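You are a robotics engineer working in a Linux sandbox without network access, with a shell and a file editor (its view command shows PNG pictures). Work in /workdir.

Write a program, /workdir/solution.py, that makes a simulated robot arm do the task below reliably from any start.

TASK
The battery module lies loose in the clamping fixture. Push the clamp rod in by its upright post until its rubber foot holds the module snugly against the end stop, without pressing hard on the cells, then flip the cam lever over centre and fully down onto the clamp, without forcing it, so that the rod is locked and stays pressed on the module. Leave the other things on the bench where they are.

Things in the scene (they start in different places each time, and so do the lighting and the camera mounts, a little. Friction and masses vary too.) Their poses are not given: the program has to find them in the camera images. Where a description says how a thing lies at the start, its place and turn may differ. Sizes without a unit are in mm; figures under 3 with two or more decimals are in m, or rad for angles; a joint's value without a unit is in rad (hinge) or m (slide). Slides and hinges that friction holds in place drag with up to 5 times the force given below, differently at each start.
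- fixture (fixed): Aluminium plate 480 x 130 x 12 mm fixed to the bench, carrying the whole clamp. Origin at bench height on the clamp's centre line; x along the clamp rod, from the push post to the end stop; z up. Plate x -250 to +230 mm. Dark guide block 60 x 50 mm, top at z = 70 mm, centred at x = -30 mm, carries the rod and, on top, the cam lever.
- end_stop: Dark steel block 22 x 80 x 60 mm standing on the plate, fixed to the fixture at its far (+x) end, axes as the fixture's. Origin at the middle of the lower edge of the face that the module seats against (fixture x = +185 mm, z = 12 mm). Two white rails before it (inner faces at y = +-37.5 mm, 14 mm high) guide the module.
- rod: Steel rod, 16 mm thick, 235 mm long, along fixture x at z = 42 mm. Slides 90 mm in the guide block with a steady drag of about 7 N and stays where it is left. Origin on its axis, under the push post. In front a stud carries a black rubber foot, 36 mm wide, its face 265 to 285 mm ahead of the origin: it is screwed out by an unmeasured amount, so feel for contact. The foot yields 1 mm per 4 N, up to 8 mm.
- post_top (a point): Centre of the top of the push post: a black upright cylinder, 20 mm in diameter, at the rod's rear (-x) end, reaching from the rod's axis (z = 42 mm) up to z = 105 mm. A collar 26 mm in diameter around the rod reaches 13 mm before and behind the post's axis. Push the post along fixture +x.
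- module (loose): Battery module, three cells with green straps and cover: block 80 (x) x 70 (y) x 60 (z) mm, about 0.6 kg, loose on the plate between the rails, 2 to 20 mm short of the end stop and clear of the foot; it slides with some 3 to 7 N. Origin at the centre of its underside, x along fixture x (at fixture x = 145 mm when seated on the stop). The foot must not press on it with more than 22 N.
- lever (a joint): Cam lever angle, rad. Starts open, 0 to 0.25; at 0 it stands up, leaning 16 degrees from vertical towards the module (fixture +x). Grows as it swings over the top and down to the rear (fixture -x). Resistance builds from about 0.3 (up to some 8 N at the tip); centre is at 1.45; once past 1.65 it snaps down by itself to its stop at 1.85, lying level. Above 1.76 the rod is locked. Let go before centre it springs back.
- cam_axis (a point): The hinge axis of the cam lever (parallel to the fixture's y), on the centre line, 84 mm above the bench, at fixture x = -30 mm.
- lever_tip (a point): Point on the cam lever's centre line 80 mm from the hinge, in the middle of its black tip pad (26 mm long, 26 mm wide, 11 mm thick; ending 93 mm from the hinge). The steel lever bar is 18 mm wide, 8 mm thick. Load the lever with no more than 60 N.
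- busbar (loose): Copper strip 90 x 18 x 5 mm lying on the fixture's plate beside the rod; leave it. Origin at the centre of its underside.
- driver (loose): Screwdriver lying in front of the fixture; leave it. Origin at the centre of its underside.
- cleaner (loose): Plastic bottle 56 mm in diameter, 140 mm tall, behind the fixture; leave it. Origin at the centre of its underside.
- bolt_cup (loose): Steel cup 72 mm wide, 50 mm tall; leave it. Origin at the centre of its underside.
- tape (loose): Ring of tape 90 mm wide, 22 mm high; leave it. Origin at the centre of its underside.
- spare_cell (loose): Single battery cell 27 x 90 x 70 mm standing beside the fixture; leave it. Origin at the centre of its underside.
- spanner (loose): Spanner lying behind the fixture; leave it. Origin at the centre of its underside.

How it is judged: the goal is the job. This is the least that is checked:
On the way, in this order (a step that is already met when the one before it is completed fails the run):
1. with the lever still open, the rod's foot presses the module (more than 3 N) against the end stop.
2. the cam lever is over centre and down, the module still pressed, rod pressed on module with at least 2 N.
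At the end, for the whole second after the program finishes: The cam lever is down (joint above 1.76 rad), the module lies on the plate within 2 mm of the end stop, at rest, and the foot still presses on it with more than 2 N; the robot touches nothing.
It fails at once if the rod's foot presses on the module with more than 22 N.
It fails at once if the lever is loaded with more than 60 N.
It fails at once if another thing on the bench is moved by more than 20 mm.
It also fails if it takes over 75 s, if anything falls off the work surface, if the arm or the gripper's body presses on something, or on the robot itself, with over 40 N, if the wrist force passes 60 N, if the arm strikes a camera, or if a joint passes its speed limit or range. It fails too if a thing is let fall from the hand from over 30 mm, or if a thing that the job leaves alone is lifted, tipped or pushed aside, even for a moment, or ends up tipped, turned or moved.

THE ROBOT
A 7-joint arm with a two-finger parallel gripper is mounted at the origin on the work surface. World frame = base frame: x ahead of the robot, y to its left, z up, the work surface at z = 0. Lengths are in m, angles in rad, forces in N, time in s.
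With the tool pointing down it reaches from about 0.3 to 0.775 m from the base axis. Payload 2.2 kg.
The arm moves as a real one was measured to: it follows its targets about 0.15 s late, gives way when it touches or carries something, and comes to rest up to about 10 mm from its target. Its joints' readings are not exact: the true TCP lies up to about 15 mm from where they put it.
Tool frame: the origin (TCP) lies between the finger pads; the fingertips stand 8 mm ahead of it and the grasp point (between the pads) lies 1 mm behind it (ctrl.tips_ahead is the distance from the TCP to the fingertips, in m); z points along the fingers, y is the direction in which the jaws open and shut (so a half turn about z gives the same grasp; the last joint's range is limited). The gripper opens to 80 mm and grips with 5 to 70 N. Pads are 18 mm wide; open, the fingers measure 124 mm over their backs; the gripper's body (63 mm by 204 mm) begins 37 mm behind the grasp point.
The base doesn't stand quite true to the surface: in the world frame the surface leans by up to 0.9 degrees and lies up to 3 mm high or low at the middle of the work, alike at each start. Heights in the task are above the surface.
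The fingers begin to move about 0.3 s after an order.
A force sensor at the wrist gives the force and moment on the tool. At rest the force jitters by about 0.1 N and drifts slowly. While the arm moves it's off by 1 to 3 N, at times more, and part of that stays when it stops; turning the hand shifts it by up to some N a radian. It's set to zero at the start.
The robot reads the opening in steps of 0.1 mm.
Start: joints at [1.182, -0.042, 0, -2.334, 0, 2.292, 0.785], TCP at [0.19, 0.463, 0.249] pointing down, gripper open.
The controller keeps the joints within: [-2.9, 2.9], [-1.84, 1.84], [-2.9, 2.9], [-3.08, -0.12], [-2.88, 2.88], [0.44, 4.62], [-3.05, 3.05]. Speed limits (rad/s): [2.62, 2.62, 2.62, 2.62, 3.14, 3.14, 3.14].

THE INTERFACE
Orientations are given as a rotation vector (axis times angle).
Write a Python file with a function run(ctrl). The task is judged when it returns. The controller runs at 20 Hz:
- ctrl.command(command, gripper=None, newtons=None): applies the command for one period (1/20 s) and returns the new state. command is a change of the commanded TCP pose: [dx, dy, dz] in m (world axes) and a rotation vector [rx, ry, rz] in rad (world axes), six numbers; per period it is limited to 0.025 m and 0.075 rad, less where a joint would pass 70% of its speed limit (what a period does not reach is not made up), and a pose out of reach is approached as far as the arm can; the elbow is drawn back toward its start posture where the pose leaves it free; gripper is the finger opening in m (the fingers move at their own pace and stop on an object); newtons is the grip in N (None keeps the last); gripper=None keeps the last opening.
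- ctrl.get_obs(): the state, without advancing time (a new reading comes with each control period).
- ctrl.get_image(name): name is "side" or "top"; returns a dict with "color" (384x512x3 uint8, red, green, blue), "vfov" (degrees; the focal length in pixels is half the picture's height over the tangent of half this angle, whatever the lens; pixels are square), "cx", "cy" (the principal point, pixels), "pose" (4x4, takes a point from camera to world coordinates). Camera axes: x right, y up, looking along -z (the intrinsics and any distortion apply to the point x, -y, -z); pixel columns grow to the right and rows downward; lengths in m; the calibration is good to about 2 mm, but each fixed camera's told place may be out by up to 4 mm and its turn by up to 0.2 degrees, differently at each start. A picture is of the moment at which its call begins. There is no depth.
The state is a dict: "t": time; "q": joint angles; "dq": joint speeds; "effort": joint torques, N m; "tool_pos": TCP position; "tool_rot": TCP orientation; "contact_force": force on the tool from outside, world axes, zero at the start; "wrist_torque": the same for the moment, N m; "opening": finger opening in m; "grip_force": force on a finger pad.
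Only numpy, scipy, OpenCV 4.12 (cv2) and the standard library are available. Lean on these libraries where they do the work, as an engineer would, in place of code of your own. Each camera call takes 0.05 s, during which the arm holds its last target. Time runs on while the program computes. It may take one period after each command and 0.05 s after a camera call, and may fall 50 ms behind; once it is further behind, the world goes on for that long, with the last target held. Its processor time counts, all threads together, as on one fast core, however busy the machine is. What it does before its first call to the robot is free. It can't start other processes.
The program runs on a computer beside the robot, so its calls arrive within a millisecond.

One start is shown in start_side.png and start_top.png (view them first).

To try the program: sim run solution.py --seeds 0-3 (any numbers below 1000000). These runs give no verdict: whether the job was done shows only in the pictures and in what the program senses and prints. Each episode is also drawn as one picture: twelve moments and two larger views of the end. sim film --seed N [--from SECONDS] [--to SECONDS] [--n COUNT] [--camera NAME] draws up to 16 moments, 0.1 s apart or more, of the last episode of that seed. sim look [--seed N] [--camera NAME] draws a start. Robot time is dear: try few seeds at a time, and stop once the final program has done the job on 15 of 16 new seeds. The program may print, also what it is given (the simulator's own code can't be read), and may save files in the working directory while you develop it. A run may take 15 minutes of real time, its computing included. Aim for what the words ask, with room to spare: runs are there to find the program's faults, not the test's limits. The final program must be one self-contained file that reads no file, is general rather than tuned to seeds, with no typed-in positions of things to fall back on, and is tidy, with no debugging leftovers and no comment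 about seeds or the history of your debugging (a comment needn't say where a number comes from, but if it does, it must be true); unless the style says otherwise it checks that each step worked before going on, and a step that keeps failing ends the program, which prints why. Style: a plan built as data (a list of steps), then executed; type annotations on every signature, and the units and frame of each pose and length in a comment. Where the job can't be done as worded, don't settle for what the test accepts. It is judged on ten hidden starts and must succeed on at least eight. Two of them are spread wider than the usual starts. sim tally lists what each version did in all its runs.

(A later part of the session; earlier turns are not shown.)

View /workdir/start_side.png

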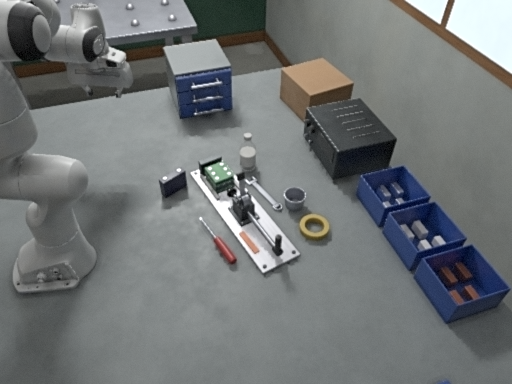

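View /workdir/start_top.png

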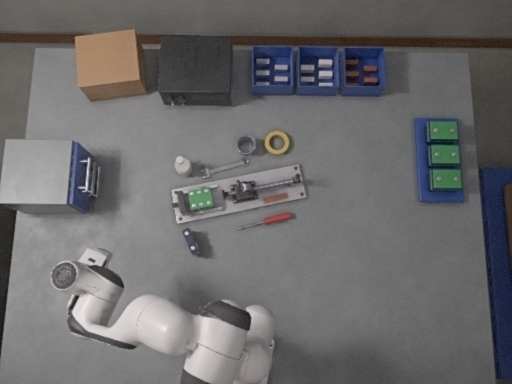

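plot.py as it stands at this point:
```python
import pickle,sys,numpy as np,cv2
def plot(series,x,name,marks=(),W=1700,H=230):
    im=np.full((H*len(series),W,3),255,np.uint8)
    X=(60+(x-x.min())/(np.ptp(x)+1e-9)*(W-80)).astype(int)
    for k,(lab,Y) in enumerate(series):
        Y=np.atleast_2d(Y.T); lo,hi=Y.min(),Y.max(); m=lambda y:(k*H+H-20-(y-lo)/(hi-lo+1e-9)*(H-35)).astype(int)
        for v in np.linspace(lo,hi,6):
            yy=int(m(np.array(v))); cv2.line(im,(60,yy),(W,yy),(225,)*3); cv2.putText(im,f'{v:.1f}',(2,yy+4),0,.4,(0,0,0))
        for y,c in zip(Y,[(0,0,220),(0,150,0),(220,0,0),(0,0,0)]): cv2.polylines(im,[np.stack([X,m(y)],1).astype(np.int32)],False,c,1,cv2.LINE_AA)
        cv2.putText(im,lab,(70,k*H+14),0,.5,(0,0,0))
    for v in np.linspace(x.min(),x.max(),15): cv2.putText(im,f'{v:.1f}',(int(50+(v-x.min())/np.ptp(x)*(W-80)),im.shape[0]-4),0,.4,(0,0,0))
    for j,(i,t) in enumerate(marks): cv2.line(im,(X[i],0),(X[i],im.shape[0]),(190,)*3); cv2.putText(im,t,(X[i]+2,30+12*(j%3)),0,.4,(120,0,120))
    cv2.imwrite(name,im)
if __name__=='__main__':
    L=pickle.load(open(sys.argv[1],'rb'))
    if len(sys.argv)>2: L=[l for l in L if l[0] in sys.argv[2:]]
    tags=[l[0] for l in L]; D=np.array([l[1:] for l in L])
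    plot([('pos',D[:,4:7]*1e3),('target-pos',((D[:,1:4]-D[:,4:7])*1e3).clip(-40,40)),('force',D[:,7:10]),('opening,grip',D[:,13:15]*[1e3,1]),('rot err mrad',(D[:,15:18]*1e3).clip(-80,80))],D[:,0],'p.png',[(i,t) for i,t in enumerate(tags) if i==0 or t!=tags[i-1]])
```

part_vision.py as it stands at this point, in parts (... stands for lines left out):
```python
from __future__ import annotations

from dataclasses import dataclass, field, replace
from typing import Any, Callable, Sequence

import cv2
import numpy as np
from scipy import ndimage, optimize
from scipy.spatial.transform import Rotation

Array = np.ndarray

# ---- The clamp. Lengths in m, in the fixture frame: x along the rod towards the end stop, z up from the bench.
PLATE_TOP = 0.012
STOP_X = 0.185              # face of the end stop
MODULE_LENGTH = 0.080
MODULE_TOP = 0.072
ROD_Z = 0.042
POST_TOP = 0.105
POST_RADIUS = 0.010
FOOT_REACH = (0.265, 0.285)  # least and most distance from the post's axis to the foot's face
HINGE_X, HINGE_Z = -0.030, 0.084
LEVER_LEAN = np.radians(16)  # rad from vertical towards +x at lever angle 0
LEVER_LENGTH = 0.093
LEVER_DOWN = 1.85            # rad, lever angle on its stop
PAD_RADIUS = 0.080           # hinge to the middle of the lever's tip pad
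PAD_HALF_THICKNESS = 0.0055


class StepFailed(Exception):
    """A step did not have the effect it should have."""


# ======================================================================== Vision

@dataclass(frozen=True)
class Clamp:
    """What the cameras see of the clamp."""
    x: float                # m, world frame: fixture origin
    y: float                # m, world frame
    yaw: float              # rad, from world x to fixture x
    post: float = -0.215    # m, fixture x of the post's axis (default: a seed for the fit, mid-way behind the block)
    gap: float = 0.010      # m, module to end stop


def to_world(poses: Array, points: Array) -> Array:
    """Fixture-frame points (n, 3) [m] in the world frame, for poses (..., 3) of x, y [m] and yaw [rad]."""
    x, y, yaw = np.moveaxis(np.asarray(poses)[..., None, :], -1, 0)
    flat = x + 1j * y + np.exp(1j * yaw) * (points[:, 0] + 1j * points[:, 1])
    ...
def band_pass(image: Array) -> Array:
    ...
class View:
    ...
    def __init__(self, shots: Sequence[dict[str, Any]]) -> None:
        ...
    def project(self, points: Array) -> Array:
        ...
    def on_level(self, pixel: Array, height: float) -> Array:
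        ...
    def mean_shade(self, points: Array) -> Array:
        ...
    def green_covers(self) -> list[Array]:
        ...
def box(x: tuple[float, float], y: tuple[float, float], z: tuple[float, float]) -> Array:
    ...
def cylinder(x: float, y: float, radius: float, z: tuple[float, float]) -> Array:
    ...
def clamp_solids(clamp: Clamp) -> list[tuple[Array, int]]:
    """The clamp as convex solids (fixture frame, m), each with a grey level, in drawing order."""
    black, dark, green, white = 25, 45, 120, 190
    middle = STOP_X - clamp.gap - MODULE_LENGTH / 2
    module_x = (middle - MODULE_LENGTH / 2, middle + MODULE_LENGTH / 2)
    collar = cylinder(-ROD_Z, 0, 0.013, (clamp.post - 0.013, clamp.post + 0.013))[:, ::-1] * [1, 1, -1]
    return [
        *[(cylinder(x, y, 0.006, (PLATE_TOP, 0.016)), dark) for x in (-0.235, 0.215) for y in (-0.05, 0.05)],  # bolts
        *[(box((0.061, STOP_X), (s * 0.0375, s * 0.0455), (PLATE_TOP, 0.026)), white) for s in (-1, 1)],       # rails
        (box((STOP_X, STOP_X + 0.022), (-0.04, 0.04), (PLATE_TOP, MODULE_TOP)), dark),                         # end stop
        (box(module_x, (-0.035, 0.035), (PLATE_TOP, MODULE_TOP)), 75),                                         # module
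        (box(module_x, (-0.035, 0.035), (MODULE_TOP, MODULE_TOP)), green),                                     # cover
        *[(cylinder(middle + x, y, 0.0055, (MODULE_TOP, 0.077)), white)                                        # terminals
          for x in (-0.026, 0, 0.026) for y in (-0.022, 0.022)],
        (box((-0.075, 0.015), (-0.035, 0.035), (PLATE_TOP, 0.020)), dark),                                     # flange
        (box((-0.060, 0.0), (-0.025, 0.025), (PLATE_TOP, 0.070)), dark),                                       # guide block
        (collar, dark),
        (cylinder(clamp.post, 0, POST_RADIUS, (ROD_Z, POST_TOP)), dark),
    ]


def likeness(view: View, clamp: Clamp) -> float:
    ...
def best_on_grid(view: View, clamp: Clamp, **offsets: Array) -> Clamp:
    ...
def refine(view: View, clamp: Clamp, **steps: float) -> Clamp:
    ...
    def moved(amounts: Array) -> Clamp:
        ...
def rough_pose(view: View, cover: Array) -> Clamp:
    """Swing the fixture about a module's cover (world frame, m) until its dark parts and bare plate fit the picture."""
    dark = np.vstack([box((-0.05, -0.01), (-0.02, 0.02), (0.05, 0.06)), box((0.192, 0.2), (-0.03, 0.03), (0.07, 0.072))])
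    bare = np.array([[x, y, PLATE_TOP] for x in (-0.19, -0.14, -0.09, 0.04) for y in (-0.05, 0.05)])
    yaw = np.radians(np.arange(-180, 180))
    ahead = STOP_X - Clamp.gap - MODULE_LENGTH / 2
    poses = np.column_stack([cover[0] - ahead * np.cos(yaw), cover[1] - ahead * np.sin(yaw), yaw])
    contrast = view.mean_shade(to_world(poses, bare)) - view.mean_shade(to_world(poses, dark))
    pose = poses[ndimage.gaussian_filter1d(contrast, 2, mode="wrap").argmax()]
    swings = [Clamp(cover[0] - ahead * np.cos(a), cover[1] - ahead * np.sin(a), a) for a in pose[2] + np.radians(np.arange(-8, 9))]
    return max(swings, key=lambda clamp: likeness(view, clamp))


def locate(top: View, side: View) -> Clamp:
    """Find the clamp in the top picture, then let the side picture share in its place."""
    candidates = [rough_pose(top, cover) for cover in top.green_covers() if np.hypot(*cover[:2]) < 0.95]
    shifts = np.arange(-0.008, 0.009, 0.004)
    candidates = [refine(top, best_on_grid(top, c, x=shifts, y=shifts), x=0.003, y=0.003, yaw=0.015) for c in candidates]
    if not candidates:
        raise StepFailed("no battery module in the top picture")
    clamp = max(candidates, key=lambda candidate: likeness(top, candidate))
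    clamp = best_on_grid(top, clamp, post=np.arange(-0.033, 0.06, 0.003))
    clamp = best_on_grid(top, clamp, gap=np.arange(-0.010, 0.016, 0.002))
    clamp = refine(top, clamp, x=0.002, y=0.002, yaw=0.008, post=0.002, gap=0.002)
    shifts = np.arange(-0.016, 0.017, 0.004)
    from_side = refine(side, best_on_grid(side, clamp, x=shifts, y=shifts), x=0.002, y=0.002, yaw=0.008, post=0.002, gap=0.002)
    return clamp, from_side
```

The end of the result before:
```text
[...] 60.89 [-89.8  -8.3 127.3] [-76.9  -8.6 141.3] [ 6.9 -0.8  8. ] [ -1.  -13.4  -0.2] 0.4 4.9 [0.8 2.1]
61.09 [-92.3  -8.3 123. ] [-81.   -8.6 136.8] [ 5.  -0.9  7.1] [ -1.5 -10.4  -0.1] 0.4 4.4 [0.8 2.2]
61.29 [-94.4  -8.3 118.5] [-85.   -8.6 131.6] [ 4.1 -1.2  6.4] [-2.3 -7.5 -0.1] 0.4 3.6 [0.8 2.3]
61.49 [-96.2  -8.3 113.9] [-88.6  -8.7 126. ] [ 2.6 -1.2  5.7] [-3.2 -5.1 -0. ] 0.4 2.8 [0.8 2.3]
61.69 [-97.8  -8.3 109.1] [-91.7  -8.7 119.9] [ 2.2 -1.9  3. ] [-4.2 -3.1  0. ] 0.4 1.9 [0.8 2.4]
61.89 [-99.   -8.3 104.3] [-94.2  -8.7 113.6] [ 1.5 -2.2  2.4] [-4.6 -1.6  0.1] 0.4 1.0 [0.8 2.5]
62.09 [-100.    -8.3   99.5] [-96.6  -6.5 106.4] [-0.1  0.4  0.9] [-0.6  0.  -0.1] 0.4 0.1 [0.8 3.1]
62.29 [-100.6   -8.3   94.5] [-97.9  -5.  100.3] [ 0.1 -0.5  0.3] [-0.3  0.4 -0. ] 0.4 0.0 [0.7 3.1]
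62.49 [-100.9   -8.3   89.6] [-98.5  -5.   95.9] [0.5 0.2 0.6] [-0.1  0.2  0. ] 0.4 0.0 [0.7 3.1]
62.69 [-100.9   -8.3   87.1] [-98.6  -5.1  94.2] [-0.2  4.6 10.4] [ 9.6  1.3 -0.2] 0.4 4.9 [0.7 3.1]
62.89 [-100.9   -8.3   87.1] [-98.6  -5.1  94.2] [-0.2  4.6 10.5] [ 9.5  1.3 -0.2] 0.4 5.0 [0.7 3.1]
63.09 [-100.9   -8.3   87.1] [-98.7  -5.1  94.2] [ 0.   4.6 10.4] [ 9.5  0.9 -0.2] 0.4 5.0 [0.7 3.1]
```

```bash
cd /workdir; python3 - <<'E'
s=open('part_vision.py').read()
head='''"""Clamp a battery module: push the rod home by feel, then flip the cam lever down.

The cameras find the fixture to within some millimetres. The fingers then feel for the push post in y, x and z,
which takes out the error of both the cameras and the arm. Units are m, rad, N and s throughout.
"""
'''
s=head+s
s=s[:s.index('def locate(')]
s=s.replace("from dataclasses import dataclass, field, replace","from collections import deque\nfrom dataclasses import astuple, dataclass, field, replace")
s=s.replace("post: float = -0.215    # m, fixture x of the post's axis (default: a seed for the fit, mid-way behind the block)\n    gap: float = 0.010      # m, module to end stop",
"post: float             # m, fixture x of the post's axis\n    gap: float              # m, module to end stop")
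s=s.replace("    black, dark, green, white = 25, 45, 120, 190","    dark, green, white = 45, 120, 190")
s=s.replace("LEVER_LENGTH = 0.093\nLEVER_DOWN = 1.85            # rad, lever angle on its stop\n","LEVER_LENGTH = 0.093\nLEVER_SNAPS = 1.65           # rad, lever angle past which it falls by itself\n")
s=s.replace("MODULE_TOP = 0.072\n","MODULE_TOP = 0.072\nMODULE_GAP = (0.002, 0.020)  # least and most distance from module to end stop at the start\nSEATED_X = STOP_X - MODULE_LENGTH  # rear face of the seated module\n")
s=s.replace("HINGE_X, HINGE_Z","FOOT_STIFFNESS = 4000.0      # N/m\nROD_TRAVEL = 0.090\nHINGE_X, HINGE_Z")
a=s.index("    ahead = STOP_X - Clamp.gap"); 
s=s[:a]+'''    gap = float(np.mean(MODULE_GAP))
    ahead = STOP_X - gap - MODULE_LENGTH / 2
    poses = np.column_stack([cover[0] - ahead * np.cos(yaw), cover[1] - ahead * np.sin(yaw), yaw])
    contrast = view.mean_shade(to_world(poses, bare)) - view.mean_shade(to_world(poses, dark))
    best = ndimage.gaussian_filter1d(contrast, 2, mode="wrap").argmax()
    post = SEATED_X - np.mean(FOOT_REACH) - ROD_TRAVEL / 2
    swings = [Clamp(*pose, post, gap) for pose in poses.take(best + np.arange(-8, 9), axis=0, mode="wrap")]
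    clamp = max(swings, key=lambda swing: likeness(view, swing))
    shifts = np.arange(-0.012, 0.013, 0.004)
    return refine(view, best_on_grid(view, clamp, x=shifts, y=shifts), x=0.003, y=0.003, yaw=0.015)


def fit_moving_parts(view: View, clamp: Clamp) -> Clamp:
    """Search the whole travel of rod and module, then polish everything together."""
    posts = SEATED_X - FOOT_REACH[0] + np.arange(-ROD_TRAVEL, 0.012, 0.003)
    clamp = best_on_grid(view, clamp, post=posts - clamp.post)
    clamp = best_on_grid(view, clamp, gap=np.arange(-0.002, MODULE_GAP[1] + 0.006, 0.002) - clamp.gap)
    return refine(view, clamp, x=0.002, y=0.002, yaw=0.008, post=0.002, gap=0.002)


def locate(top: View, side: View) -> tuple[Clamp, Clamp]:
    """The clamp as the top camera places it, and the mean of both cameras' findings."""
    candidates = [rough_pose(top, cover) for cover in top.green_covers() if np.hypot(*cover[:2]) < 0.95]
    if not candidates:
        raise StepFailed("no battery module within reach in the top picture")
    from_top = fit_moving_parts(top, max(candidates, key=lambda candidate: likeness(top, candidate)))
    if likeness(top, from_top) < MIN_LIKENESS:
        raise StepFailed("nothing in the top picture looks like the fixture")
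    shifts = np.arange(-0.016, 0.017, 0.004)
    from_side = refine(side, best_on_grid(side, from_top, x=shifts, y=shifts), x=0.002, y=0.002, yaw=0.008, post=0.002, gap=0.002)
    if likeness(side, from_side) < MIN_LIKENESS:
        return from_top, from_top
    return from_top, replace(Clamp(*np.mean([astuple(from_top), astuple(from_side)], axis=0)), gap=from_top.gap)
'''
s=s.replace('''

class StepFailed''','''
# ---- The hand and how it is used.
PERIOD = 0.05                # s
FINGER_HALF_WIDTH = 0.010    # m, from the tool axis to the side of the shut fingers
FINGER_DEPTH = 0.025         # m, how far the fingertips go below the top of the post
CLEAR_Z = HINGE_Z + LEVER_LENGTH + 0.035  # m, fingertip height that clears the upright lever
FOOT_FORCE = 11.5            # N, aimed for on the module
FOOT_FORCE_CAP = 15.0        # N, never pushed beyond
PUSH_FORCE_CAP = 54.0        # N, at the wrist
MIN_LIKENESS = 0.35          # least correlation between picture and drawing that counts as a match

X, Y, Z = np.eye(3)


class StepFailed''')
open('part_vision2.py','w').write(s)
E
cat > part_motion.py <<'E'


# ======================================================================== Arm

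def ease(seconds: float) -> Array:
    """Progress from 0 to 1 at each control period, starting and ending at rest."""
    return (1 - np.cos(np.linspace(0, np.pi, max(int(seconds / PERIOD), 2) + 1)[1:])) / 2


class Arm:
    """Moves the fingertips. Points [m] and forces [N] are in the work frame, which is set to the fixture frame."""

    LAG = 4            # periods by which the hand trails its target
    TRIM_GAIN = 0.15   # share of the tracking error taken up per period
    TRIM_LIMIT = 0.012  # m

    def __init__(self, ctrl: Any) -> None:
        self.ctrl = ctrl
        self.state = ctrl.get_obs()
        self.axes, self.origin = np.eye(3), np.zeros(3)                # work frame in the world frame, m
        self.target = self.world_tips                                  # m, world frame: commanded fingertips
        self.attitude = Rotation.from_rotvec(self.state["tool_rot"])   # world frame: commanded tool orientation
        self.force_zero = np.zeros(3)                                  # N, world frame

    @property
    def world_tips(self) -> Array:
        """Point between the fingertips, world frame, m."""
        return self.state["tool_pos"] + Rotation.from_rotvec(self.state["tool_rot"]).apply(Z * self.ctrl.tips_ahead)

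    @property
    def tips(self) -> Array:
        """Point between the fingertips, work frame, m."""
        return (self.world_tips - self.origin) @ self.axes

    @property
    def lead(self) -> Array:
        """From the fingertips to their target, work frame, m."""
        return (self.target - self.world_tips) @ self.axes

    @property
    def force(self) -> Array:
        """Force on the hand, work frame, N."""
        return (self.state["contact_force"] - self.force_zero) @ self.axes

    def step(self, shift: Array, turn: Array = np.zeros(3), opening: float | None = None, grip: float | None = None) -> None:
        """One period: shift the target [m, work frame] and turn it [rotation vector, world frame]."""
        shift = self.axes @ np.clip(shift, -0.014, 0.014)
        self.target = self.target + shift
        self.attitude = Rotation.from_rotvec(turn) * self.attitude
        self.state = self.ctrl.command(np.concatenate([shift, turn]), opening, grip)

    def wait(self, seconds: float) -> None:
        """Hold the target."""
        for _ in range(round(seconds / PERIOD)):
            self.step(np.zeros(3))

    def tare(self) -> None:
        """Zero the force reading; the hand must be free and still."""
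        readings = []
        for _ in range(5):
            self.step(np.zeros(3))
            readings.append(self.state["contact_force"])
        self.force_zero = np.median(readings, axis=0)

    def set_jaws(self, opening: float, grip: float) -> None:
        """Move the free fingers to an opening [m], with a grip [N]."""
        for _ in range(50):
            self.step(np.zeros(3), opening=opening, grip=grip)
            if abs(self.state["opening"] - opening) < 0.002:
                return
        raise StepFailed("the fingers are blocked")

    def follow(self, path: Array, max_force: float = 15.0, turns: Array | None = None,
               until: Callable[[], bool] | None = None, trim_axes: Array = np.ones(3)) -> bool:
        """Follow points [m], one per period, trimming out the arm's sag and friction. True if `until` ended it."""
        recent = deque([self.tips] * self.LAG, maxlen=self.LAG)
        trim = self.lead
        for index, point in enumerate(path):
            trim = np.clip(trim + self.TRIM_GAIN * trim_axes * (recent[0] - self.tips), -self.TRIM_LIMIT, self.TRIM_LIMIT)
            recent.append(point)
            self.step(point + trim - self.tips - self.lead, np.zeros(3) if turns is None else turns[index])
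            if np.linalg.norm(self.force) > max_force:
                raise StepFailed(f"ran into something with {np.linalg.norm(self.force):.0f} N")
            if until is not None and until():
                return True
        return False

    def move(self, goal: Array, speed: float = 0.12, within: float | None = None, attitude: Rotation | None = None) -> None:
        """Go straight to a point [m] at a mean speed [m/s], then settle to `within` [m] if that is given."""
        start = self.tips
        turn = np.zeros(3) if attitude is None else (attitude * self.attitude.inv()).as_rotvec()
        progress = ease(max(0.3 + np.linalg.norm(goal - start) / speed, np.linalg.norm(turn) / 0.6))
        line = start + np.outer(progress, goal - start)
        path = np.vstack([line, np.tile(goal, (self.LAG if within is None else 30, 1))])
        turns = np.outer(np.diff(np.pad(progress, (0, len(path) - len(line)), mode="edge"), prepend=0), turn)
        settled_from = self.state["t"] + (len(line) + self.LAG) * PERIOD

        def arrived() -> bool:
            return within is not None and self.state["t"] > settled_from and np.linalg.norm(goal - self.tips) < within

        self.follow(path, turns=turns, until=arrived)
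        if np.linalg.norm(goal - self.tips) > 0.02:
            raise StepFailed("the arm did not get to where it was sent")

    def touch(self, direction: Array, distance: float, force: float = 3.0, speed: float = 0.012) -> Array:
        """Creep along a work-frame axis for up to `distance` [m] until it meets `force` [N]; return the fingertips [m]."""
        felt = deque([0.0, 0.0], maxlen=2)

        def met() -> bool:
            felt.append(-self.force @ direction)
            return min(felt) > force

        path = self.tips + np.outer(np.arange(0, distance + self.TRIM_LIMIT, speed * PERIOD), direction)
        if not self.follow(path, max_force=force + 20, until=met, trim_axes=1 - np.abs(direction)):
            raise StepFailed("felt nothing where there should be something")
        return self.tips

    def unload(self, direction: Array) -> Array:
        """Stop pressing along a work-frame axis; return the fingertips [m] as they come free."""
        for _ in range(100):
            pressure = -self.force @ direction
            if pressure < 1.5:
                break
            sideways = self.force + pressure * direction
            self.step(-direction * np.clip(pressure * 1e-4, 0.0005, 0.002) + 1e-4 * sideways)
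        return self.tips

    def look(self, camera: str) -> View:
        """Take pictures with a camera."""
        return View([self.ctrl.get_image(camera) for _ in range(3)])


# ======================================================================== Steps

@dataclass
class Job:
    """What the steps learn and hand on."""
    arm: Arm
    home: Array                                   # m, world frame: where the fingertips started
    from_top: Clamp | None = None                 # the clamp as the top camera alone places it
    post: float = np.nan                          # m, fixture x of the post's axis
    drag: float = np.inf                          # N, to slide the free rod
    search: list[float] = field(default_factory=lambda: [0.0, -0.018, 0.018])  # m, fixture x offsets still to try

    def correct_frame(self, axis: Array, reading: Array, true: float) -> None:
        """Shift the work frame so that a fingertip reading [m] takes its true value [m] along one axis."""
        self.arm.origin = self.arm.origin + self.arm.axes @ axis * (reading @ axis - true)


def find_clamp(job: Job) -> str:
    """Set the work frame on the fixture as the cameras see it."""
    job.from_top, clamp = locate(job.arm.look("top"), job.arm.look("side"))
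    job.arm.axes = Rotation.from_euler("z", clamp.yaw).as_matrix()
    job.arm.origin = np.array([clamp.x, clamp.y, 0.0])
    job.post = clamp.post
    return (f"fixture at ({clamp.x:.3f}, {clamp.y:.3f}) m, {np.degrees(clamp.yaw):.1f} deg; "
            f"post at {clamp.post * 1e3:.0f} mm, module {clamp.gap * 1e3:.0f} mm short")


def go_over_post(job: Job) -> str:
    """Bring the hand above the post, pointing down, with the jaws across the rod."""
    arm = job.arm
    across = [Rotation.from_matrix(arm.axes * signs) for signs in ([1, -1, -1], [-1, 1, -1])]
    attitude = min(across, key=lambda option: (option * arm.attitude.inv()).magnitude())
    arm.move(np.array([job.post, 0, CLEAR_Z + 0.02]), speed=0.22, attitude=attitude)
    return "there"


def feel_post_y(job: Job) -> str:
    """Shut the jaws gently on the post and let it centre the hand."""
    arm = job.arm
    x = job.post + job.search.pop(0)
    arm.set_jaws(0.08, 10)
    arm.move(np.array([x, 0, POST_TOP + 0.035]))
    arm.move(np.array([x, 0, POST_TOP - FINGER_DEPTH]), speed=0.08, within=0.002)
    arm.tare()
    openings: deque[float] = deque(maxlen=8)
    for _ in range(100):
        arm.step(np.clip(1.5e-4 * arm.force, -0.001, 0.001), opening=0.0, grip=10)
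        openings.append(arm.state["opening"])
        if openings[0] < 2 * POST_RADIUS + 0.001 and np.ptp(openings) < 0.0003:
            break
    held, width = arm.tips, openings[-1]
    arm.set_jaws(0.06, 10)
    if abs(width - 2 * POST_RADIUS) > 0.002:
        raise StepFailed(f"the jaws shut to {width * 1e3:.1f} mm, which is not the post")
    job.correct_frame(Y, held, 0.0)
    job.correct_frame(X, held, job.post)
    arm.move(np.array([job.post - 0.045, 0, POST_TOP - FINGER_DEPTH]), speed=0.08)
    return f"{held[1] * 1e3:+.1f} mm from where it was seen"


def feel_post_x(job: Job) -> str:
    """Touch the back of the post with the shut fingers, too lightly to move the rod."""
    arm = job.arm
    expected = job.post - POST_RADIUS - FINGER_HALF_WIDTH
    arm.move(np.array([expected - 0.022, 0, POST_TOP - FINGER_DEPTH]), within=0.002)
    arm.set_jaws(0.0, 40)
    arm.tare()
    contact = arm.touch(X, 0.045, force=2.5)
    arm.unload(X)
    if abs(contact[0] - expected) > 0.017:
        raise StepFailed("met something other than the post")
    job.correct_frame(X, contact, expected)
    arm.move(arm.tips - 0.010 * X)
    return f"{(contact[0] - expected) * 1e3:+.1f} mm from where it was held"


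def feel_post_z(job: Job) -> str:
    """Touch the top of the post."""
    arm = job.arm
    above = POST_TOP + 0.025
    arm.move(np.array([arm.tips[0], 0, above]))
    arm.move(np.array([job.post, 0, above]), within=0.002)
    arm.tare()
    contact = arm.touch(-Z, 0.048, speed=0.016)
    arm.unload(-Z)
    arm.move(arm.tips + 0.012 * Z)
    if abs(contact[2] - POST_TOP) > 0.022:
        raise StepFailed("met something other than the top of the post")
    job.correct_frame(Z, contact, POST_TOP)
    return f"{(contact[2] - POST_TOP) * 1e3:+.1f} mm from its stated height"


def press_rod(job: Job) -> float:
    """From contact with the post, push until the foot presses the seated module; return the foot's force [N].

    The hand feels the rod's drag plus the force on the foot. The drag is the least force at which the rod is
    seen to slide. The module is seated once the force climbs steeply instead of the rod sliding on.
    """
    arm = job.arm
    start, speed = arm.tips, 0.010
    places, pushes, sliding = [start[0]], [], deque(maxlen=3)
    while arm.tips[0] + POST_RADIUS + FINGER_HALF_WIDTH < SEATED_X - FOOT_REACH[0] + 0.015:
        arm.step(speed * PERIOD * X + 1e-4 * arm.force * (Y + Z))
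        places.append(arm.tips[0])
        pushes.append(-arm.force[0])
        if np.linalg.norm(arm.force) > PUSH_FORCE_CAP or len(pushes) * PERIOD > 25:
            raise StepFailed(f"the rod will not go home with {pushes[-1]:.0f} N")
        if np.abs(arm.tips - start)[1:].max() > 0.008:
            raise StepFailed("the fingers are slipping off the post")
        if len(places) > 3 and places[-1] - places[-3] > 0.6 * speed * 2 * PERIOD and pushes[-1] > 2.5:
            sliding.append(pushes[-1])
            if len(sliding) == sliding.maxlen:
                job.drag = min(job.drag, float(np.median(sliding)))
        foot = float(np.median(pushes[-3:])) - job.drag
        speed = 0.006 if foot > 0.7 * FOOT_FORCE else 0.010
        last_stretch = [push for place, push in zip(places[1:], pushes) if place > places[-1] - 0.002]
        if foot > FOOT_FORCE and np.ptp(last_stretch) > 0.5 * FOOT_STIFFNESS * 0.002:
            return foot
        if foot > FOOT_FORCE_CAP:
            raise StepFailed("the module slides too stiffly to be seated gently")
    raise StepFailed("the rod went past where the foot must meet the seated module")


def push_rod(job: Job) -> str:
    """Push the post with the side of the shut fingers until the module is snug, then let go."""
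    arm = job.arm
    standoff = POST_RADIUS + FINGER_HALF_WIDTH
    behind = job.post - standoff - 0.010
    arm.move(np.array([behind, 0, arm.tips[2]]))
    arm.move(np.array([behind, 0, POST_TOP - FINGER_DEPTH]), speed=0.06, within=0.0015)
    arm.tare()
    arm.touch(X, 0.025, force=2.5)
    try:
        foot = press_rod(job)
        pressed = arm.tips
    finally:
        job.post = arm.unload(X)[0] + standoff
        arm.move(arm.tips - 0.010 * X)
    reach = SEATED_X - (pressed[0] + standoff) + foot / FOOT_STIFFNESS
    if not FOOT_REACH[0] - 0.008 < reach < FOOT_REACH[1] + 0.008:
        raise StepFailed(f"the rod stopped at {job.post * 1e3:.0f} mm, where the module cannot be seated")
    job.correct_frame(Y, pressed, 0.0)
    return f"rod drag {job.drag:.1f} N, foot pressed with {foot:.1f} N, post left at {job.post * 1e3:.1f} mm"


def on_lever(angles: Array) -> Array:
    """Fingertip points [m, fixture frame] that put the fingers' rear edge on the tip pad, for lever angles [rad]."""
    tilt = (angles - LEVER_LEAN)[:, None]
    along, normal = np.cos(tilt) * Z - np.sin(tilt) * X, np.sin(tilt) * Z + np.cos(tilt) * X
    hinge = HINGE_X * X + HINGE_Z * Z
    return hinge + (PAD_RADIUS - 0.002) * along + PAD_HALF_THICKNESS * normal + FINGER_HALF_WIDTH * X


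def flip_lever(job: Job) -> str:
    """Sweep the lever over centre with the shut fingers, then feel that it lies on its stop."""
    arm = job.arm
    first = -0.05
    arc = on_lever(first + ease(5.0) * (LEVER_SNAPS + 0.03 - first))
    ahead = arc[0] + 0.018 * X
    arm.move(np.array([arm.tips[0], 0, CLEAR_Z]), speed=0.16)
    arm.move(np.array([ahead[0], 0, CLEAR_Z]), speed=0.16)
    arm.move(ahead, speed=0.08, within=0.003)
    arm.tare()
    arm.move(arc[0], speed=0.04)
    arm.follow(arc, max_force=35.0, trim_axes=Y + 0.3 * (X + Z))
    height = arm.touch(-Z, 0.03, force=7.0, speed=0.015)[2] - (HINGE_Z + PAD_HALF_THICKNESS)
    arm.unload(-Z)
    arm.move(arm.tips + 0.03 * Z)
    if abs(height) > 0.005:
        raise StepFailed(f"the lever's tip is {height * 1e3:+.0f} mm from lying level")
    return f"tip {height * 1e3:+.1f} mm from lying level"


def withdraw(job: Job) -> str:
    """Take the hand up and back to where it started, out of the cameras' way."""
    arm = job.arm
    arm.move(np.array([*arm.tips[:2], CLEAR_Z]), speed=0.16)
    arm.move((job.home - arm.origin) @ arm.axes, speed=0.22)
    return "clear"


def inspect(job: Job) -> str:
    """See that the module is at the end stop and the rod where it was left."""
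    clamp = fit_moving_parts(job.arm.look("top"), job.from_top)
    seen = f"module {clamp.gap * 1e3:.1f} mm from the stop, post at {clamp.post * 1e3:.1f} mm"
    if clamp.gap > 0.002 or abs(clamp.post - job.post) > 0.005:
        raise StepFailed(seen)
    return seen


# ======================================================================== Plan

@dataclass(frozen=True)
class Step:
    """One step of the plan: its action reports what it found, or raises StepFailed."""
    name: str
    action: Callable[[Job], str]
    attempts: int


PLAN = [
    Step("find the clamp", find_clamp, 3),
    Step("go over the post", go_over_post, 2),
    Step("feel the post sideways", feel_post_y, 3),
    Step("feel the back of the post", feel_post_x, 2),
    Step("feel the top of the post", feel_post_z, 2),
    Step("push the rod home", push_rod, 2),
    Step("flip the lever", flip_lever, 2),
    Step("withdraw", withdraw, 2),
    Step("inspect", inspect, 2),
]


def attempt(step: Step, job: Job) -> bool:
    """Try a step until it works or its attempts are used up."""
    for _ in range(step.attempts):
        try:
            report = step.action(job)
        except StepFailed as reason:
            print(f"{job.arm.state['t']:5.1f} s  {step.name} failed: {reason}")
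            if np.linalg.norm(job.arm.force) > 3.0:
                job.arm.unload(-job.arm.force / np.linalg.norm(job.arm.force))
        else:
            print(f"{job.arm.state['t']:5.1f} s  {step.name}: {report}")
            return True
    return False


def run(ctrl: Any) -> None:
    """Carry out the plan; stop at the first step that keeps failing."""
    arm = Arm(ctrl)
    job = Job(arm, home=arm.world_tips)
    for step in PLAN:
        if not attempt(step, job):
            print(f"Stopped: could not {step.name}.")
            return
    print("The module is clamped.")
E
cat part_vision2.py part_motion.py > solution.py
cat > dev_tail.py <<'E'

import pickle,time,sys
_run=run; _LOG=[]; _TAG=['']; _step=Arm.step; _IM=[]; _look=Arm.look
def _s(s,*a,**k):
    _step(s,*a,**k); o=s.state
    e=(Rotation.from_rotvec(o['tool_rot'])*s.attitude.inv()).as_rotvec()@s.axes
    fr=sys._getframe(1); names=[]
    while fr and fr.f_code.co_name!='attempt': names.append(fr.f_code.co_name); fr=fr.f_back
    _LOG.append(('/'.join(n[-6:] for n in names[::-1][:2]),o['t'],*(s.tips+s.lead),*s.tips,*s.force,*(o['wrist_torque']@s.axes),o['opening'],o['grip_force'],*e,*o['effort']))
Arm.step=_s
def _l(s,c):
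    v=_look(s,c); _IM.append((c,dict(v.__dict__))); return v
Arm.look=_l
def recheck(job):
    arm=job.arm; b=job.post-0.032
    arm.move(np.array([arm.tips[0],0,.13])); arm.move(np.array([b,0,.13])); arm.move(np.array([b,0,.08]),speed=.06,within=.0015); arm.tare()
    c=arm.touch(X,.025,force=2.5); arm.unload(X); arm.move(arm.tips-.01*X)
    r=f'post now {1e3*(c[0]+.02):.1f} {c*1e3}'
    if FRONT:
        arm.move(np.array([arm.tips[0],0,.125])); arm.move(np.array([job.post+.03,0,.125])); arm.move(np.array([job.post+.03,0,.097]),speed=.06,within=.0015); arm.tare()
        c2=arm.touch(-X,.025,force=2.5); arm.unload(-X); arm.move(arm.tips+.008*X); r+=f' front {c2*1e3}'
    return r
def run(ctrl):
    if RECHECK: PLAN.insert(7,Step('recheck',recheck,1))
    n=f'logs/{time.time_ns()%10**9}.pkl'; print(n)
    try: _run(ctrl)
    finally: pickle.dump(_LOG,open(n,'wb')); pickle.dump(_IM,open(n+'.im','wb'))
E
mkdir -p logs; (cat solution.py; echo "RECHECK=True;FRONT=True"; cat dev_tail.py) > dev.py; sim run dev.py --seeds 1-2
```

```text
seed 1: ran (70.05 s, 0.5 s of it while the program computed)
  peaks (forces smoothed over 0.04 s; joint_speed as a share of its limit): {'wrist_N': 18.5, 'joint_speed': 0.33}
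  printed:
    logs/752630032.pkl
      0.0 s  find the clamp: fixture at (0.571, 0.062) m, 103.7 deg; post at -217 mm, module 10 mm short
      4.6 s  go over the post: there
     10.6 s  feel the post sideways: -4.8 mm from where it was seen
     15.9 s  feel the back of the post: -8.0 mm from where it was held
     22.3 s  feel the top of the post: +7.0 mm from its stated height
     36.1 s  push the rod home: rod drag 7.0 N, foot pressed with 11.5 N, post left at -175.3 mm
     50.2 s  flip the lever: tip -0.5 mm from lying level
     63.5 s  recheck: post now -175.4 [-195.38311698   -1.7022083    78.50937636] front [-158.24363821   -2.4718141    97.6446367 ]
     68.3 s  withdraw: clear
     68.3 s  inspect failed: module 3.4 mm from the stop, post at -176.1 mm
     68.3 s  inspect failed: module 3.4 mm from the stop, post at -176.1 mm
    Stopped: could not inspect.
seed 2: ran (68.5 s, 0.5 s of it while the program computed)
  peaks (forces smoothed over 0.04 s; joint_speed as a share of its limit): {'wrist_N': 18.82, 'joint_speed': 0.27}
  printed:
    logs/752607862.pkl
      0.0 s  find the clamp: fixture at (0.606, -0.024) m, 73.6 deg; post at -208 mm, module 11 mm short
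      4.7 s  go over the post: there
     10.6 s  feel the post sideways: +0.5 mm from where it was seen
     15.7 s  feel the back of the post: -6.5 mm from where it was held
     21.2 s  feel the top of the post: +6.3 mm from its stated height
     34.4 s  push the rod home: rod drag 7.0 N, foot pressed with 11.6 N, post left at -170.4 mm
     48.3 s  flip the lever: tip +0.4 mm from lying level
     61.9 s  recheck: post now -170.5 [-190.51604474   -1.20853753   77.87185821] front [-153.38525222   -2.1468292    97.75541925]
     66.9 s  withdraw: clear
     66.9 s  inspect: module 1.7 mm from the stop, post at -169.7 mm
    The module is clamped.
seed 1 drawn, picture: /workdir/pics/film_15_1.png
seed 2 drawn, picture: /workdir/pics/film_15_2.png
2 run
```

```bash
cd /workdir; python3 plot.py logs/752630032.pkl; cat > prof.py <<'E'
import pickle,sys,numpy as np,cv2
W,H=850,330; ims=[]
for f in sys.argv[1:]:
    L=[l for l in pickle.load(open(f,'rb')) if l[0].startswith('sh_rod') and not l[0].endswith('tare')]
    D=np.array([l[1:] for l in L]); im=np.full((H,W,3),255,np.uint8); top=max(25,-D[:,7].min()+2)
    P=lambda x,y:np.stack([(x*1e3+250)*10.5,H-15-y*(H-30)/top],-1).astype(np.int32)
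    for v in range(0,int(top),5): cv2.line(im,(0,int(H-15-v*(H-30)/top)),(W,int(H-15-v*(H-30)/top)),(225,)*3); cv2.putText(im,str(v),(0,int(H-15-v*(H-30)/top)),0,.4,(0,0,0))
    for x in range(-250,-170,5): cv2.line(im,(int((x+250)*10.5),0),(int((x+250)*10.5),H),(225,)*3); cv2.putText(im,str(x),(int((x+250)*10.5),H-2),0,.35,(0,0,0))
    for k,c in((7,(0,0,220)),(8,(0,150,0)),(9,(220,0,0))): cv2.polylines(im,[P(D[:,4],np.abs(D[:,k]))],False,c,1,cv2.LINE_AA)
    cv2.putText(im,f,(40,14),0,.5,(0,0,0)); ims.append(im)
if len(ims)%2: ims.append(ims[0]*0+255)
cv2.imwrite('q.png',np.vstack([np.hstack(ims[i:i+2]) for i in range(0,len(ims),2)]))
E
python3 prof.py logs/*.pkl
cat > ends.py <<'E'
import pickle,sys,numpy as np,cv2
from solution import *
def load(d):
    v=View.__new__(View); v.__dict__.update(d); return v
if __name__=='__main__':
  rows=[]
  for f in sys.argv[1:]:
    I=pickle.load(open(f+'.im','rb')); t,s,e=load(I[0][1]),load(I[1][1]),load(I[-1][1]); c,_=locate(t,s)
    Xg,Yg=np.meshgrid(np.arange(-.25,.24,.0006),np.arange(.07,-.07,-.0006)); r=[]
    for v in(t,e):
        uv=v.project(to_world([c.x,c.y,c.yaw],np.stack([Xg.ravel(),Yg.ravel(),np.full(Xg.size,.072)],-1))).reshape(*Xg.shape,2).astype(np.float32)
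        r.append((cv2.remap(v.rgb,uv[...,0],uv[...,1],cv2.INTER_CUBIC)*1.3).clip(0,255).astype(np.uint8))
    rows.append(np.hstack(r))
  cv2.imwrite('r.png',np.vstack(rows)[...,::-1])
E
python3 ends.py logs/*.pkl
```

View /workdir/p.png

View /workdir/q.png

View /workdir/r.png

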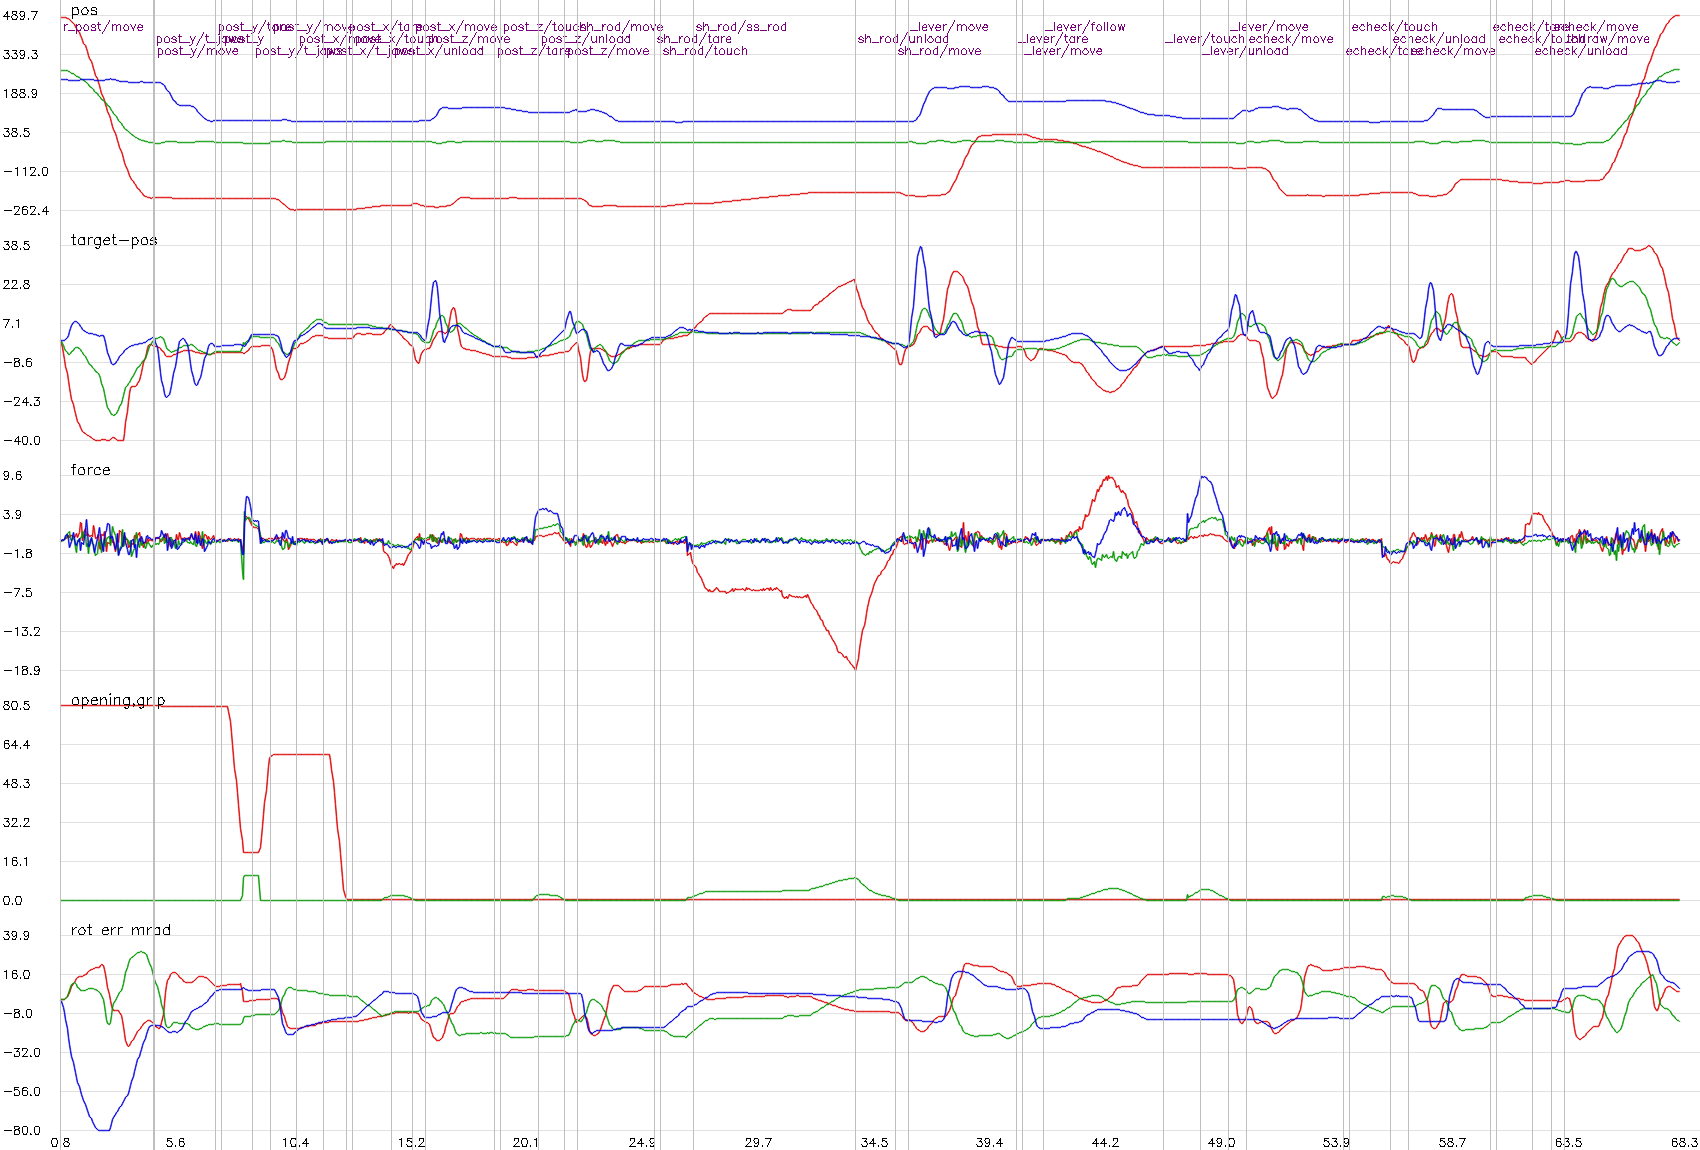

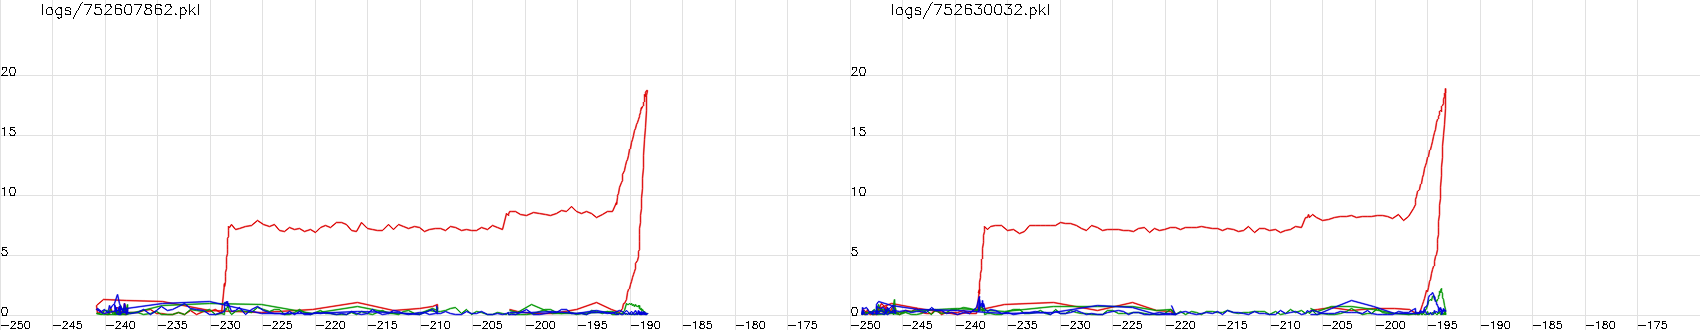

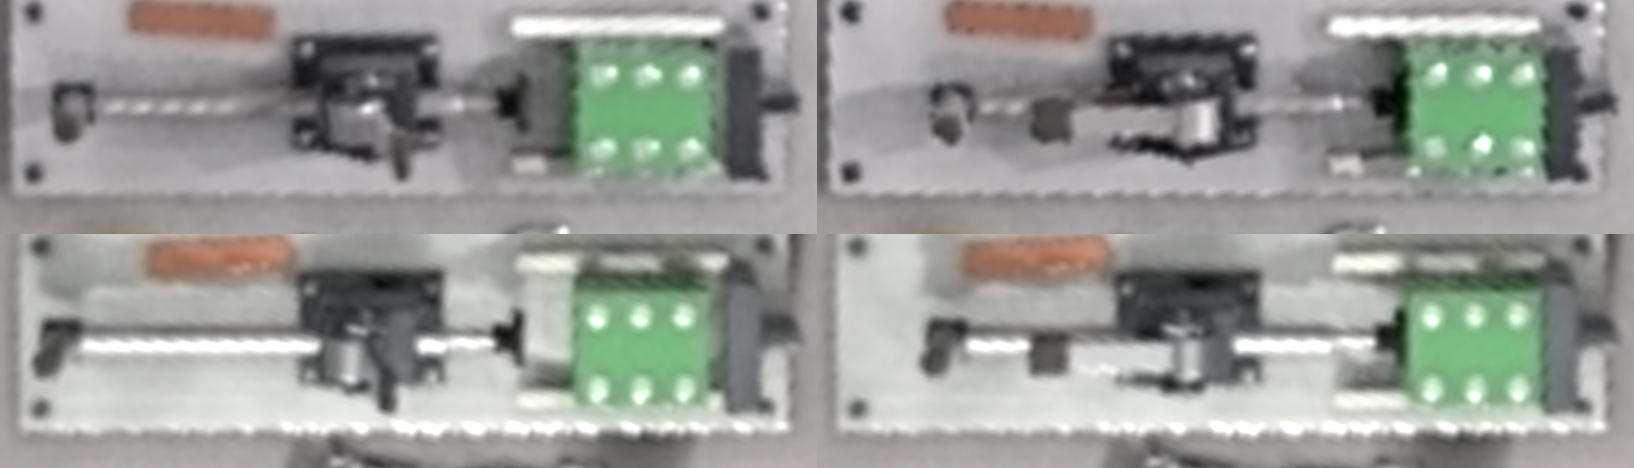

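```bash
cd /workdir; python3 - <<'E'
s=open('solution.py').read()
s=s.replace("FINGER_HALF_WIDTH = 0.010 ","FINGER_HALF_WIDTH = 0.009 ").replace("FINGER_DEPTH = 0.025 ","FINGER_DEPTH = 0.020 ")
s=s.replace('''        return View([self.ctrl.get_image(camera) for _ in range(3)])''','''        view = View([self.ctrl.get_image(camera) for _ in range(3)])
        self.state = self.ctrl.get_obs()
        return view''')
s=s.replace('''    """See that the module is at the end stop and the rod where it was left."""''','''    """A coarse last look (a pixel spans over 3 mm): the module is at the end stop and the rod where it was left."""''')
s=s.replace("clamp.gap > 0.002 or","clamp.gap > 0.005 or")
open('solution.py','w').write(s)
E
cat > inj.py <<'E'
_find=find_clamp
def _f(job):
    r=_find(job); job.arm.origin=job.arm.origin+job.arm.axes@np.array(ERR); return r
PLAN[0]=Step('find+err',_f,1)
E
(cat solution.py; echo "RECHECK=False;FRONT=False;ERR=[.014,.016,.012]"; cat dev_tail.py inj.py) > dev.py; sim run dev.py --seeds 3
(cat solution.py; echo "RECHECK=False;FRONT=False;ERR=[-.022,-.016,-.008]"; cat dev_tail.py inj.py) > dev.py; sim run dev.py --seeds 4
```

```text
seed 3: ran (63.59 s, 0.49 s of it while the program computed)
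  peaks (forces smoothed over 0.04 s; joint_speed as a share of its limit): {'wrist_N': 21.92, 'joint_speed': 0.26}
  printed:
    logs/456771161.pkl
      0.3 s  find+err: fixture at (0.530, 0.034) m, 79.3 deg; post at -209 mm, module 7 mm short
      4.2 s  go over the post: there
     10.7 s  feel the post sideways failed: the jaws shut to 0.5 mm, which is not the post
     17.9 s  feel the post sideways: -18.8 mm from where it was seen
     24.4 s  feel the back of the post: +3.7 mm from where it was held
     30.5 s  feel the top of the post: -7.0 mm from its stated height
     43.8 s  push the rod home: rod drag 6.8 N, foot pressed with 11.7 N, post left at -166.2 mm
     57.6 s  flip the lever: tip +0.4 mm from lying level
     62.0 s  withdraw: clear
     62.1 s  inspect: module 0.6 mm from the stop, post at -166.0 mm
    The module is clamped.
seed 3 drawn, picture: /workdir/pics/film_16_3.png
1 run
seed 4: ran (71.21 s, 0.56 s of it while the program computed)
  peaks (forces smoothed over 0.04 s; joint_speed as a share of its limit): {'wrist_N': 18.61, 'joint_speed': 0.33}
  printed:
    logs/569200126.pkl
      0.3 s  find+err: fixture at (0.605, -0.126) m, 84.3 deg; post at -223 mm, module 11 mm short
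      5.4 s  go over the post: there
     10.7 s  feel the post sideways failed: the jaws shut to 0.5 mm, which is not the post
     17.4 s  feel the post sideways failed: the jaws shut to 0.5 mm, which is not the post
     24.9 s  feel the post sideways: +9.8 mm from where it was seen
     30.4 s  feel the back of the post: -1.3 mm from where it was held
     36.1 s  feel the top of the post: +16.1 mm from its stated height
     50.4 s  push the rod home: rod drag 6.7 N, foot pressed with 11.5 N, post left at -166.3 mm
     64.4 s  flip the lever: tip -0.4 mm from lying level
     69.6 s  withdraw: clear
     69.8 s  inspect: module 0.6 mm from the stop, post at -166.6 mm
    The module is clamped.
seed 4 drawn, picture: /workdir/pics/film_17_4.png
1 run
```

```bash
cd /workdir; python3 - <<'E'
s=open('solution.py').read()
s=s.replace('''    attempts: int

''','''    attempts: int
    skip_after: float = np.inf  # s: a step the job can do without is left out if it would start later than this

''')
s=s.replace('Step("withdraw", withdraw, 2)','Step("withdraw", withdraw, 2, skip_after=66.0)').replace('Step("inspect", inspect, 2)','Step("inspect", inspect, 2, skip_after=66.0)')
s=s.replace('''        if not attempt(step, job):
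''','''        if arm.state["t"] > step.skip_after:
            print(f"No time left to {step.name}.")
        elif not attempt(step, job):
''')
s=s.replace("ease(5.0)","ease(4.5)")
open('solution.py','w').write(s)
E
cat > hard.py <<'E'
def hard(job):
    arm=job.arm; f=job.post+.03
    arm.move(np.array([f,0,.125])); arm.move(np.array([f,0,POST_TOP-FINGER_DEPTH]),speed=.06,within=.0015); arm.tare(); arm.touch(-X,.025,force=2.5)
    for i in range(300):
        arm.step(-.01*PERIOD*X+1e-4*arm.force*(Y+Z))
        if i%12==0: print((arm.tips*1e3).round(1),arm.force.round(1),(arm.lead*1e3).round(0),arm.state['opening'])
        if arm.force[0]>47: break
    t=arm.state['t']; print('free',arm.unload(-X)*1e3,arm.state['t']-t,arm.lead*1e3); arm.move(arm.tips+.01*X); return 'ok'
PLAN[5:]=[Step('hard',hard,1)]
E
(cat solution.py hard.py) > dev.py; sim run dev.py --seeds 5
cat > mock.py <<'E'
from solution import *
class M:
    def __init__(s,D,mu,free,gap,rng,bias):
        s.__dict__.update(locals()); s.x0=-.19-gap-free; s.rod=0.; s.mod=0.; s.tg=s.lag=3/750; s.F=3.; s.foot=0; s.noise=np.zeros(3)
    @property
    def tips(s): return np.array([s.x0+s.rod+s.F/16000,0,.085])
    @property
    def force(s): return np.array([-s.F,0,0])+s.noise
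    def step(s,d):
        s.tg+=d[0]
        for _ in range(50):
            s.lag+=(s.tg-s.lag)*.001/.15; s.F=(s.lag-s.rod)*716
            s.foot=max(0,s.rod-s.free-s.mod)*4000
            if s.foot>s.mu: s.mod=min(s.gap,s.rod-s.free-s.mu/4000); s.foot=(s.rod-s.free-s.mod)*4000
            s.rod+=max(0,s.F-s.D-s.foot)/6000
        s.noise=s.rng.normal(0,.35,3)+[s.bias*min(1,s.rod/.04),0,0]
rng=np.random.default_rng(0); R=[]
for i in range(600):
    m=M(rng.uniform(5,35),rng.uniform(1,7),rng.uniform(.003,.04),rng.uniform(.002,.02),rng,rng.uniform(-3,3)); j=Job(m,None)
    try: press_rod(j); R.append((m.foot,m.gap-m.mod))
    except StepFailed as e: print(e,m.D,m.mu,m.bias)
print(len(R),np.min(R,0),np.max(R,0))
E
python3 mock.py
```

```text
seed 5: ran (36.76 s, 0.46 s of it while the program computed)
  peaks (forces smoothed over 0.04 s; joint_speed as a share of its limit): {'wrist_N': 44.24, 'joint_speed': 0.26}
  printed:
      0.3 s  find the clamp: fixture at (0.477, 0.102) m, 81.3 deg; post at -218 mm, module 17 mm short
      4.1 s  go over the post: there
     11.1 s  feel the post sideways: -6.1 mm from where it was seen
     16.4 s  feel the back of the post: -2.9 mm from where it was held
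     22.1 s  feel the top of the post: +3.9 mm from its stated height
    [-199.     0.9   85.7] [ 3.7  0.1 -0.1] [-9.  1.  5.] 0.000412
    [-199.6    0.9   85.7] [7.  0.3 0.1] [-15.   1.   5.] 0.000412
    [-205.4    1.    85.9] [ 7.3 -2.9 -4.6] [-15.  -1.   2.] 0.000412
    [-210.4    1.    85.8] [10.5 -0.3 -0.5] [-16.  -3.  -2.] 0.000412
    [-210.6    1.    85.8] [14.   0.3  0.2] [-22.  -3.  -2.] 0.000412
    [-210.8    1.1   85.8] [19.4  1.1  1.5] [-27.  -3.  -1.] 0.000412
    [-211.     1.1   85.8] [25.   2.   2.8] [-33.  -1.   1.] 0.000412
    [-211.3    1.1   85.9] [30.2  3.1  2.9] [-39.   2.   5.] 0.000412
    [-211.5    1.1   85.9] [35.2  1.5  0.3] [-45.   5.   7.] 0.000412
    [-211.6    1.2   86. ] [39.8  0.8  0.2] [-51.   7.   7.] 0.000412
    free [-209.90249725    1.25676952   85.92882161] 2.0 [-1.97405336  1.23791511  1.84283371]
     35.5 s  hard: ok
    The module is clamped.
seed 5 drawn, picture: /workdir/pics/film_18_5.png
1 run
600 [8.54416729 0.        ] [13.28680953  0.        ]
```

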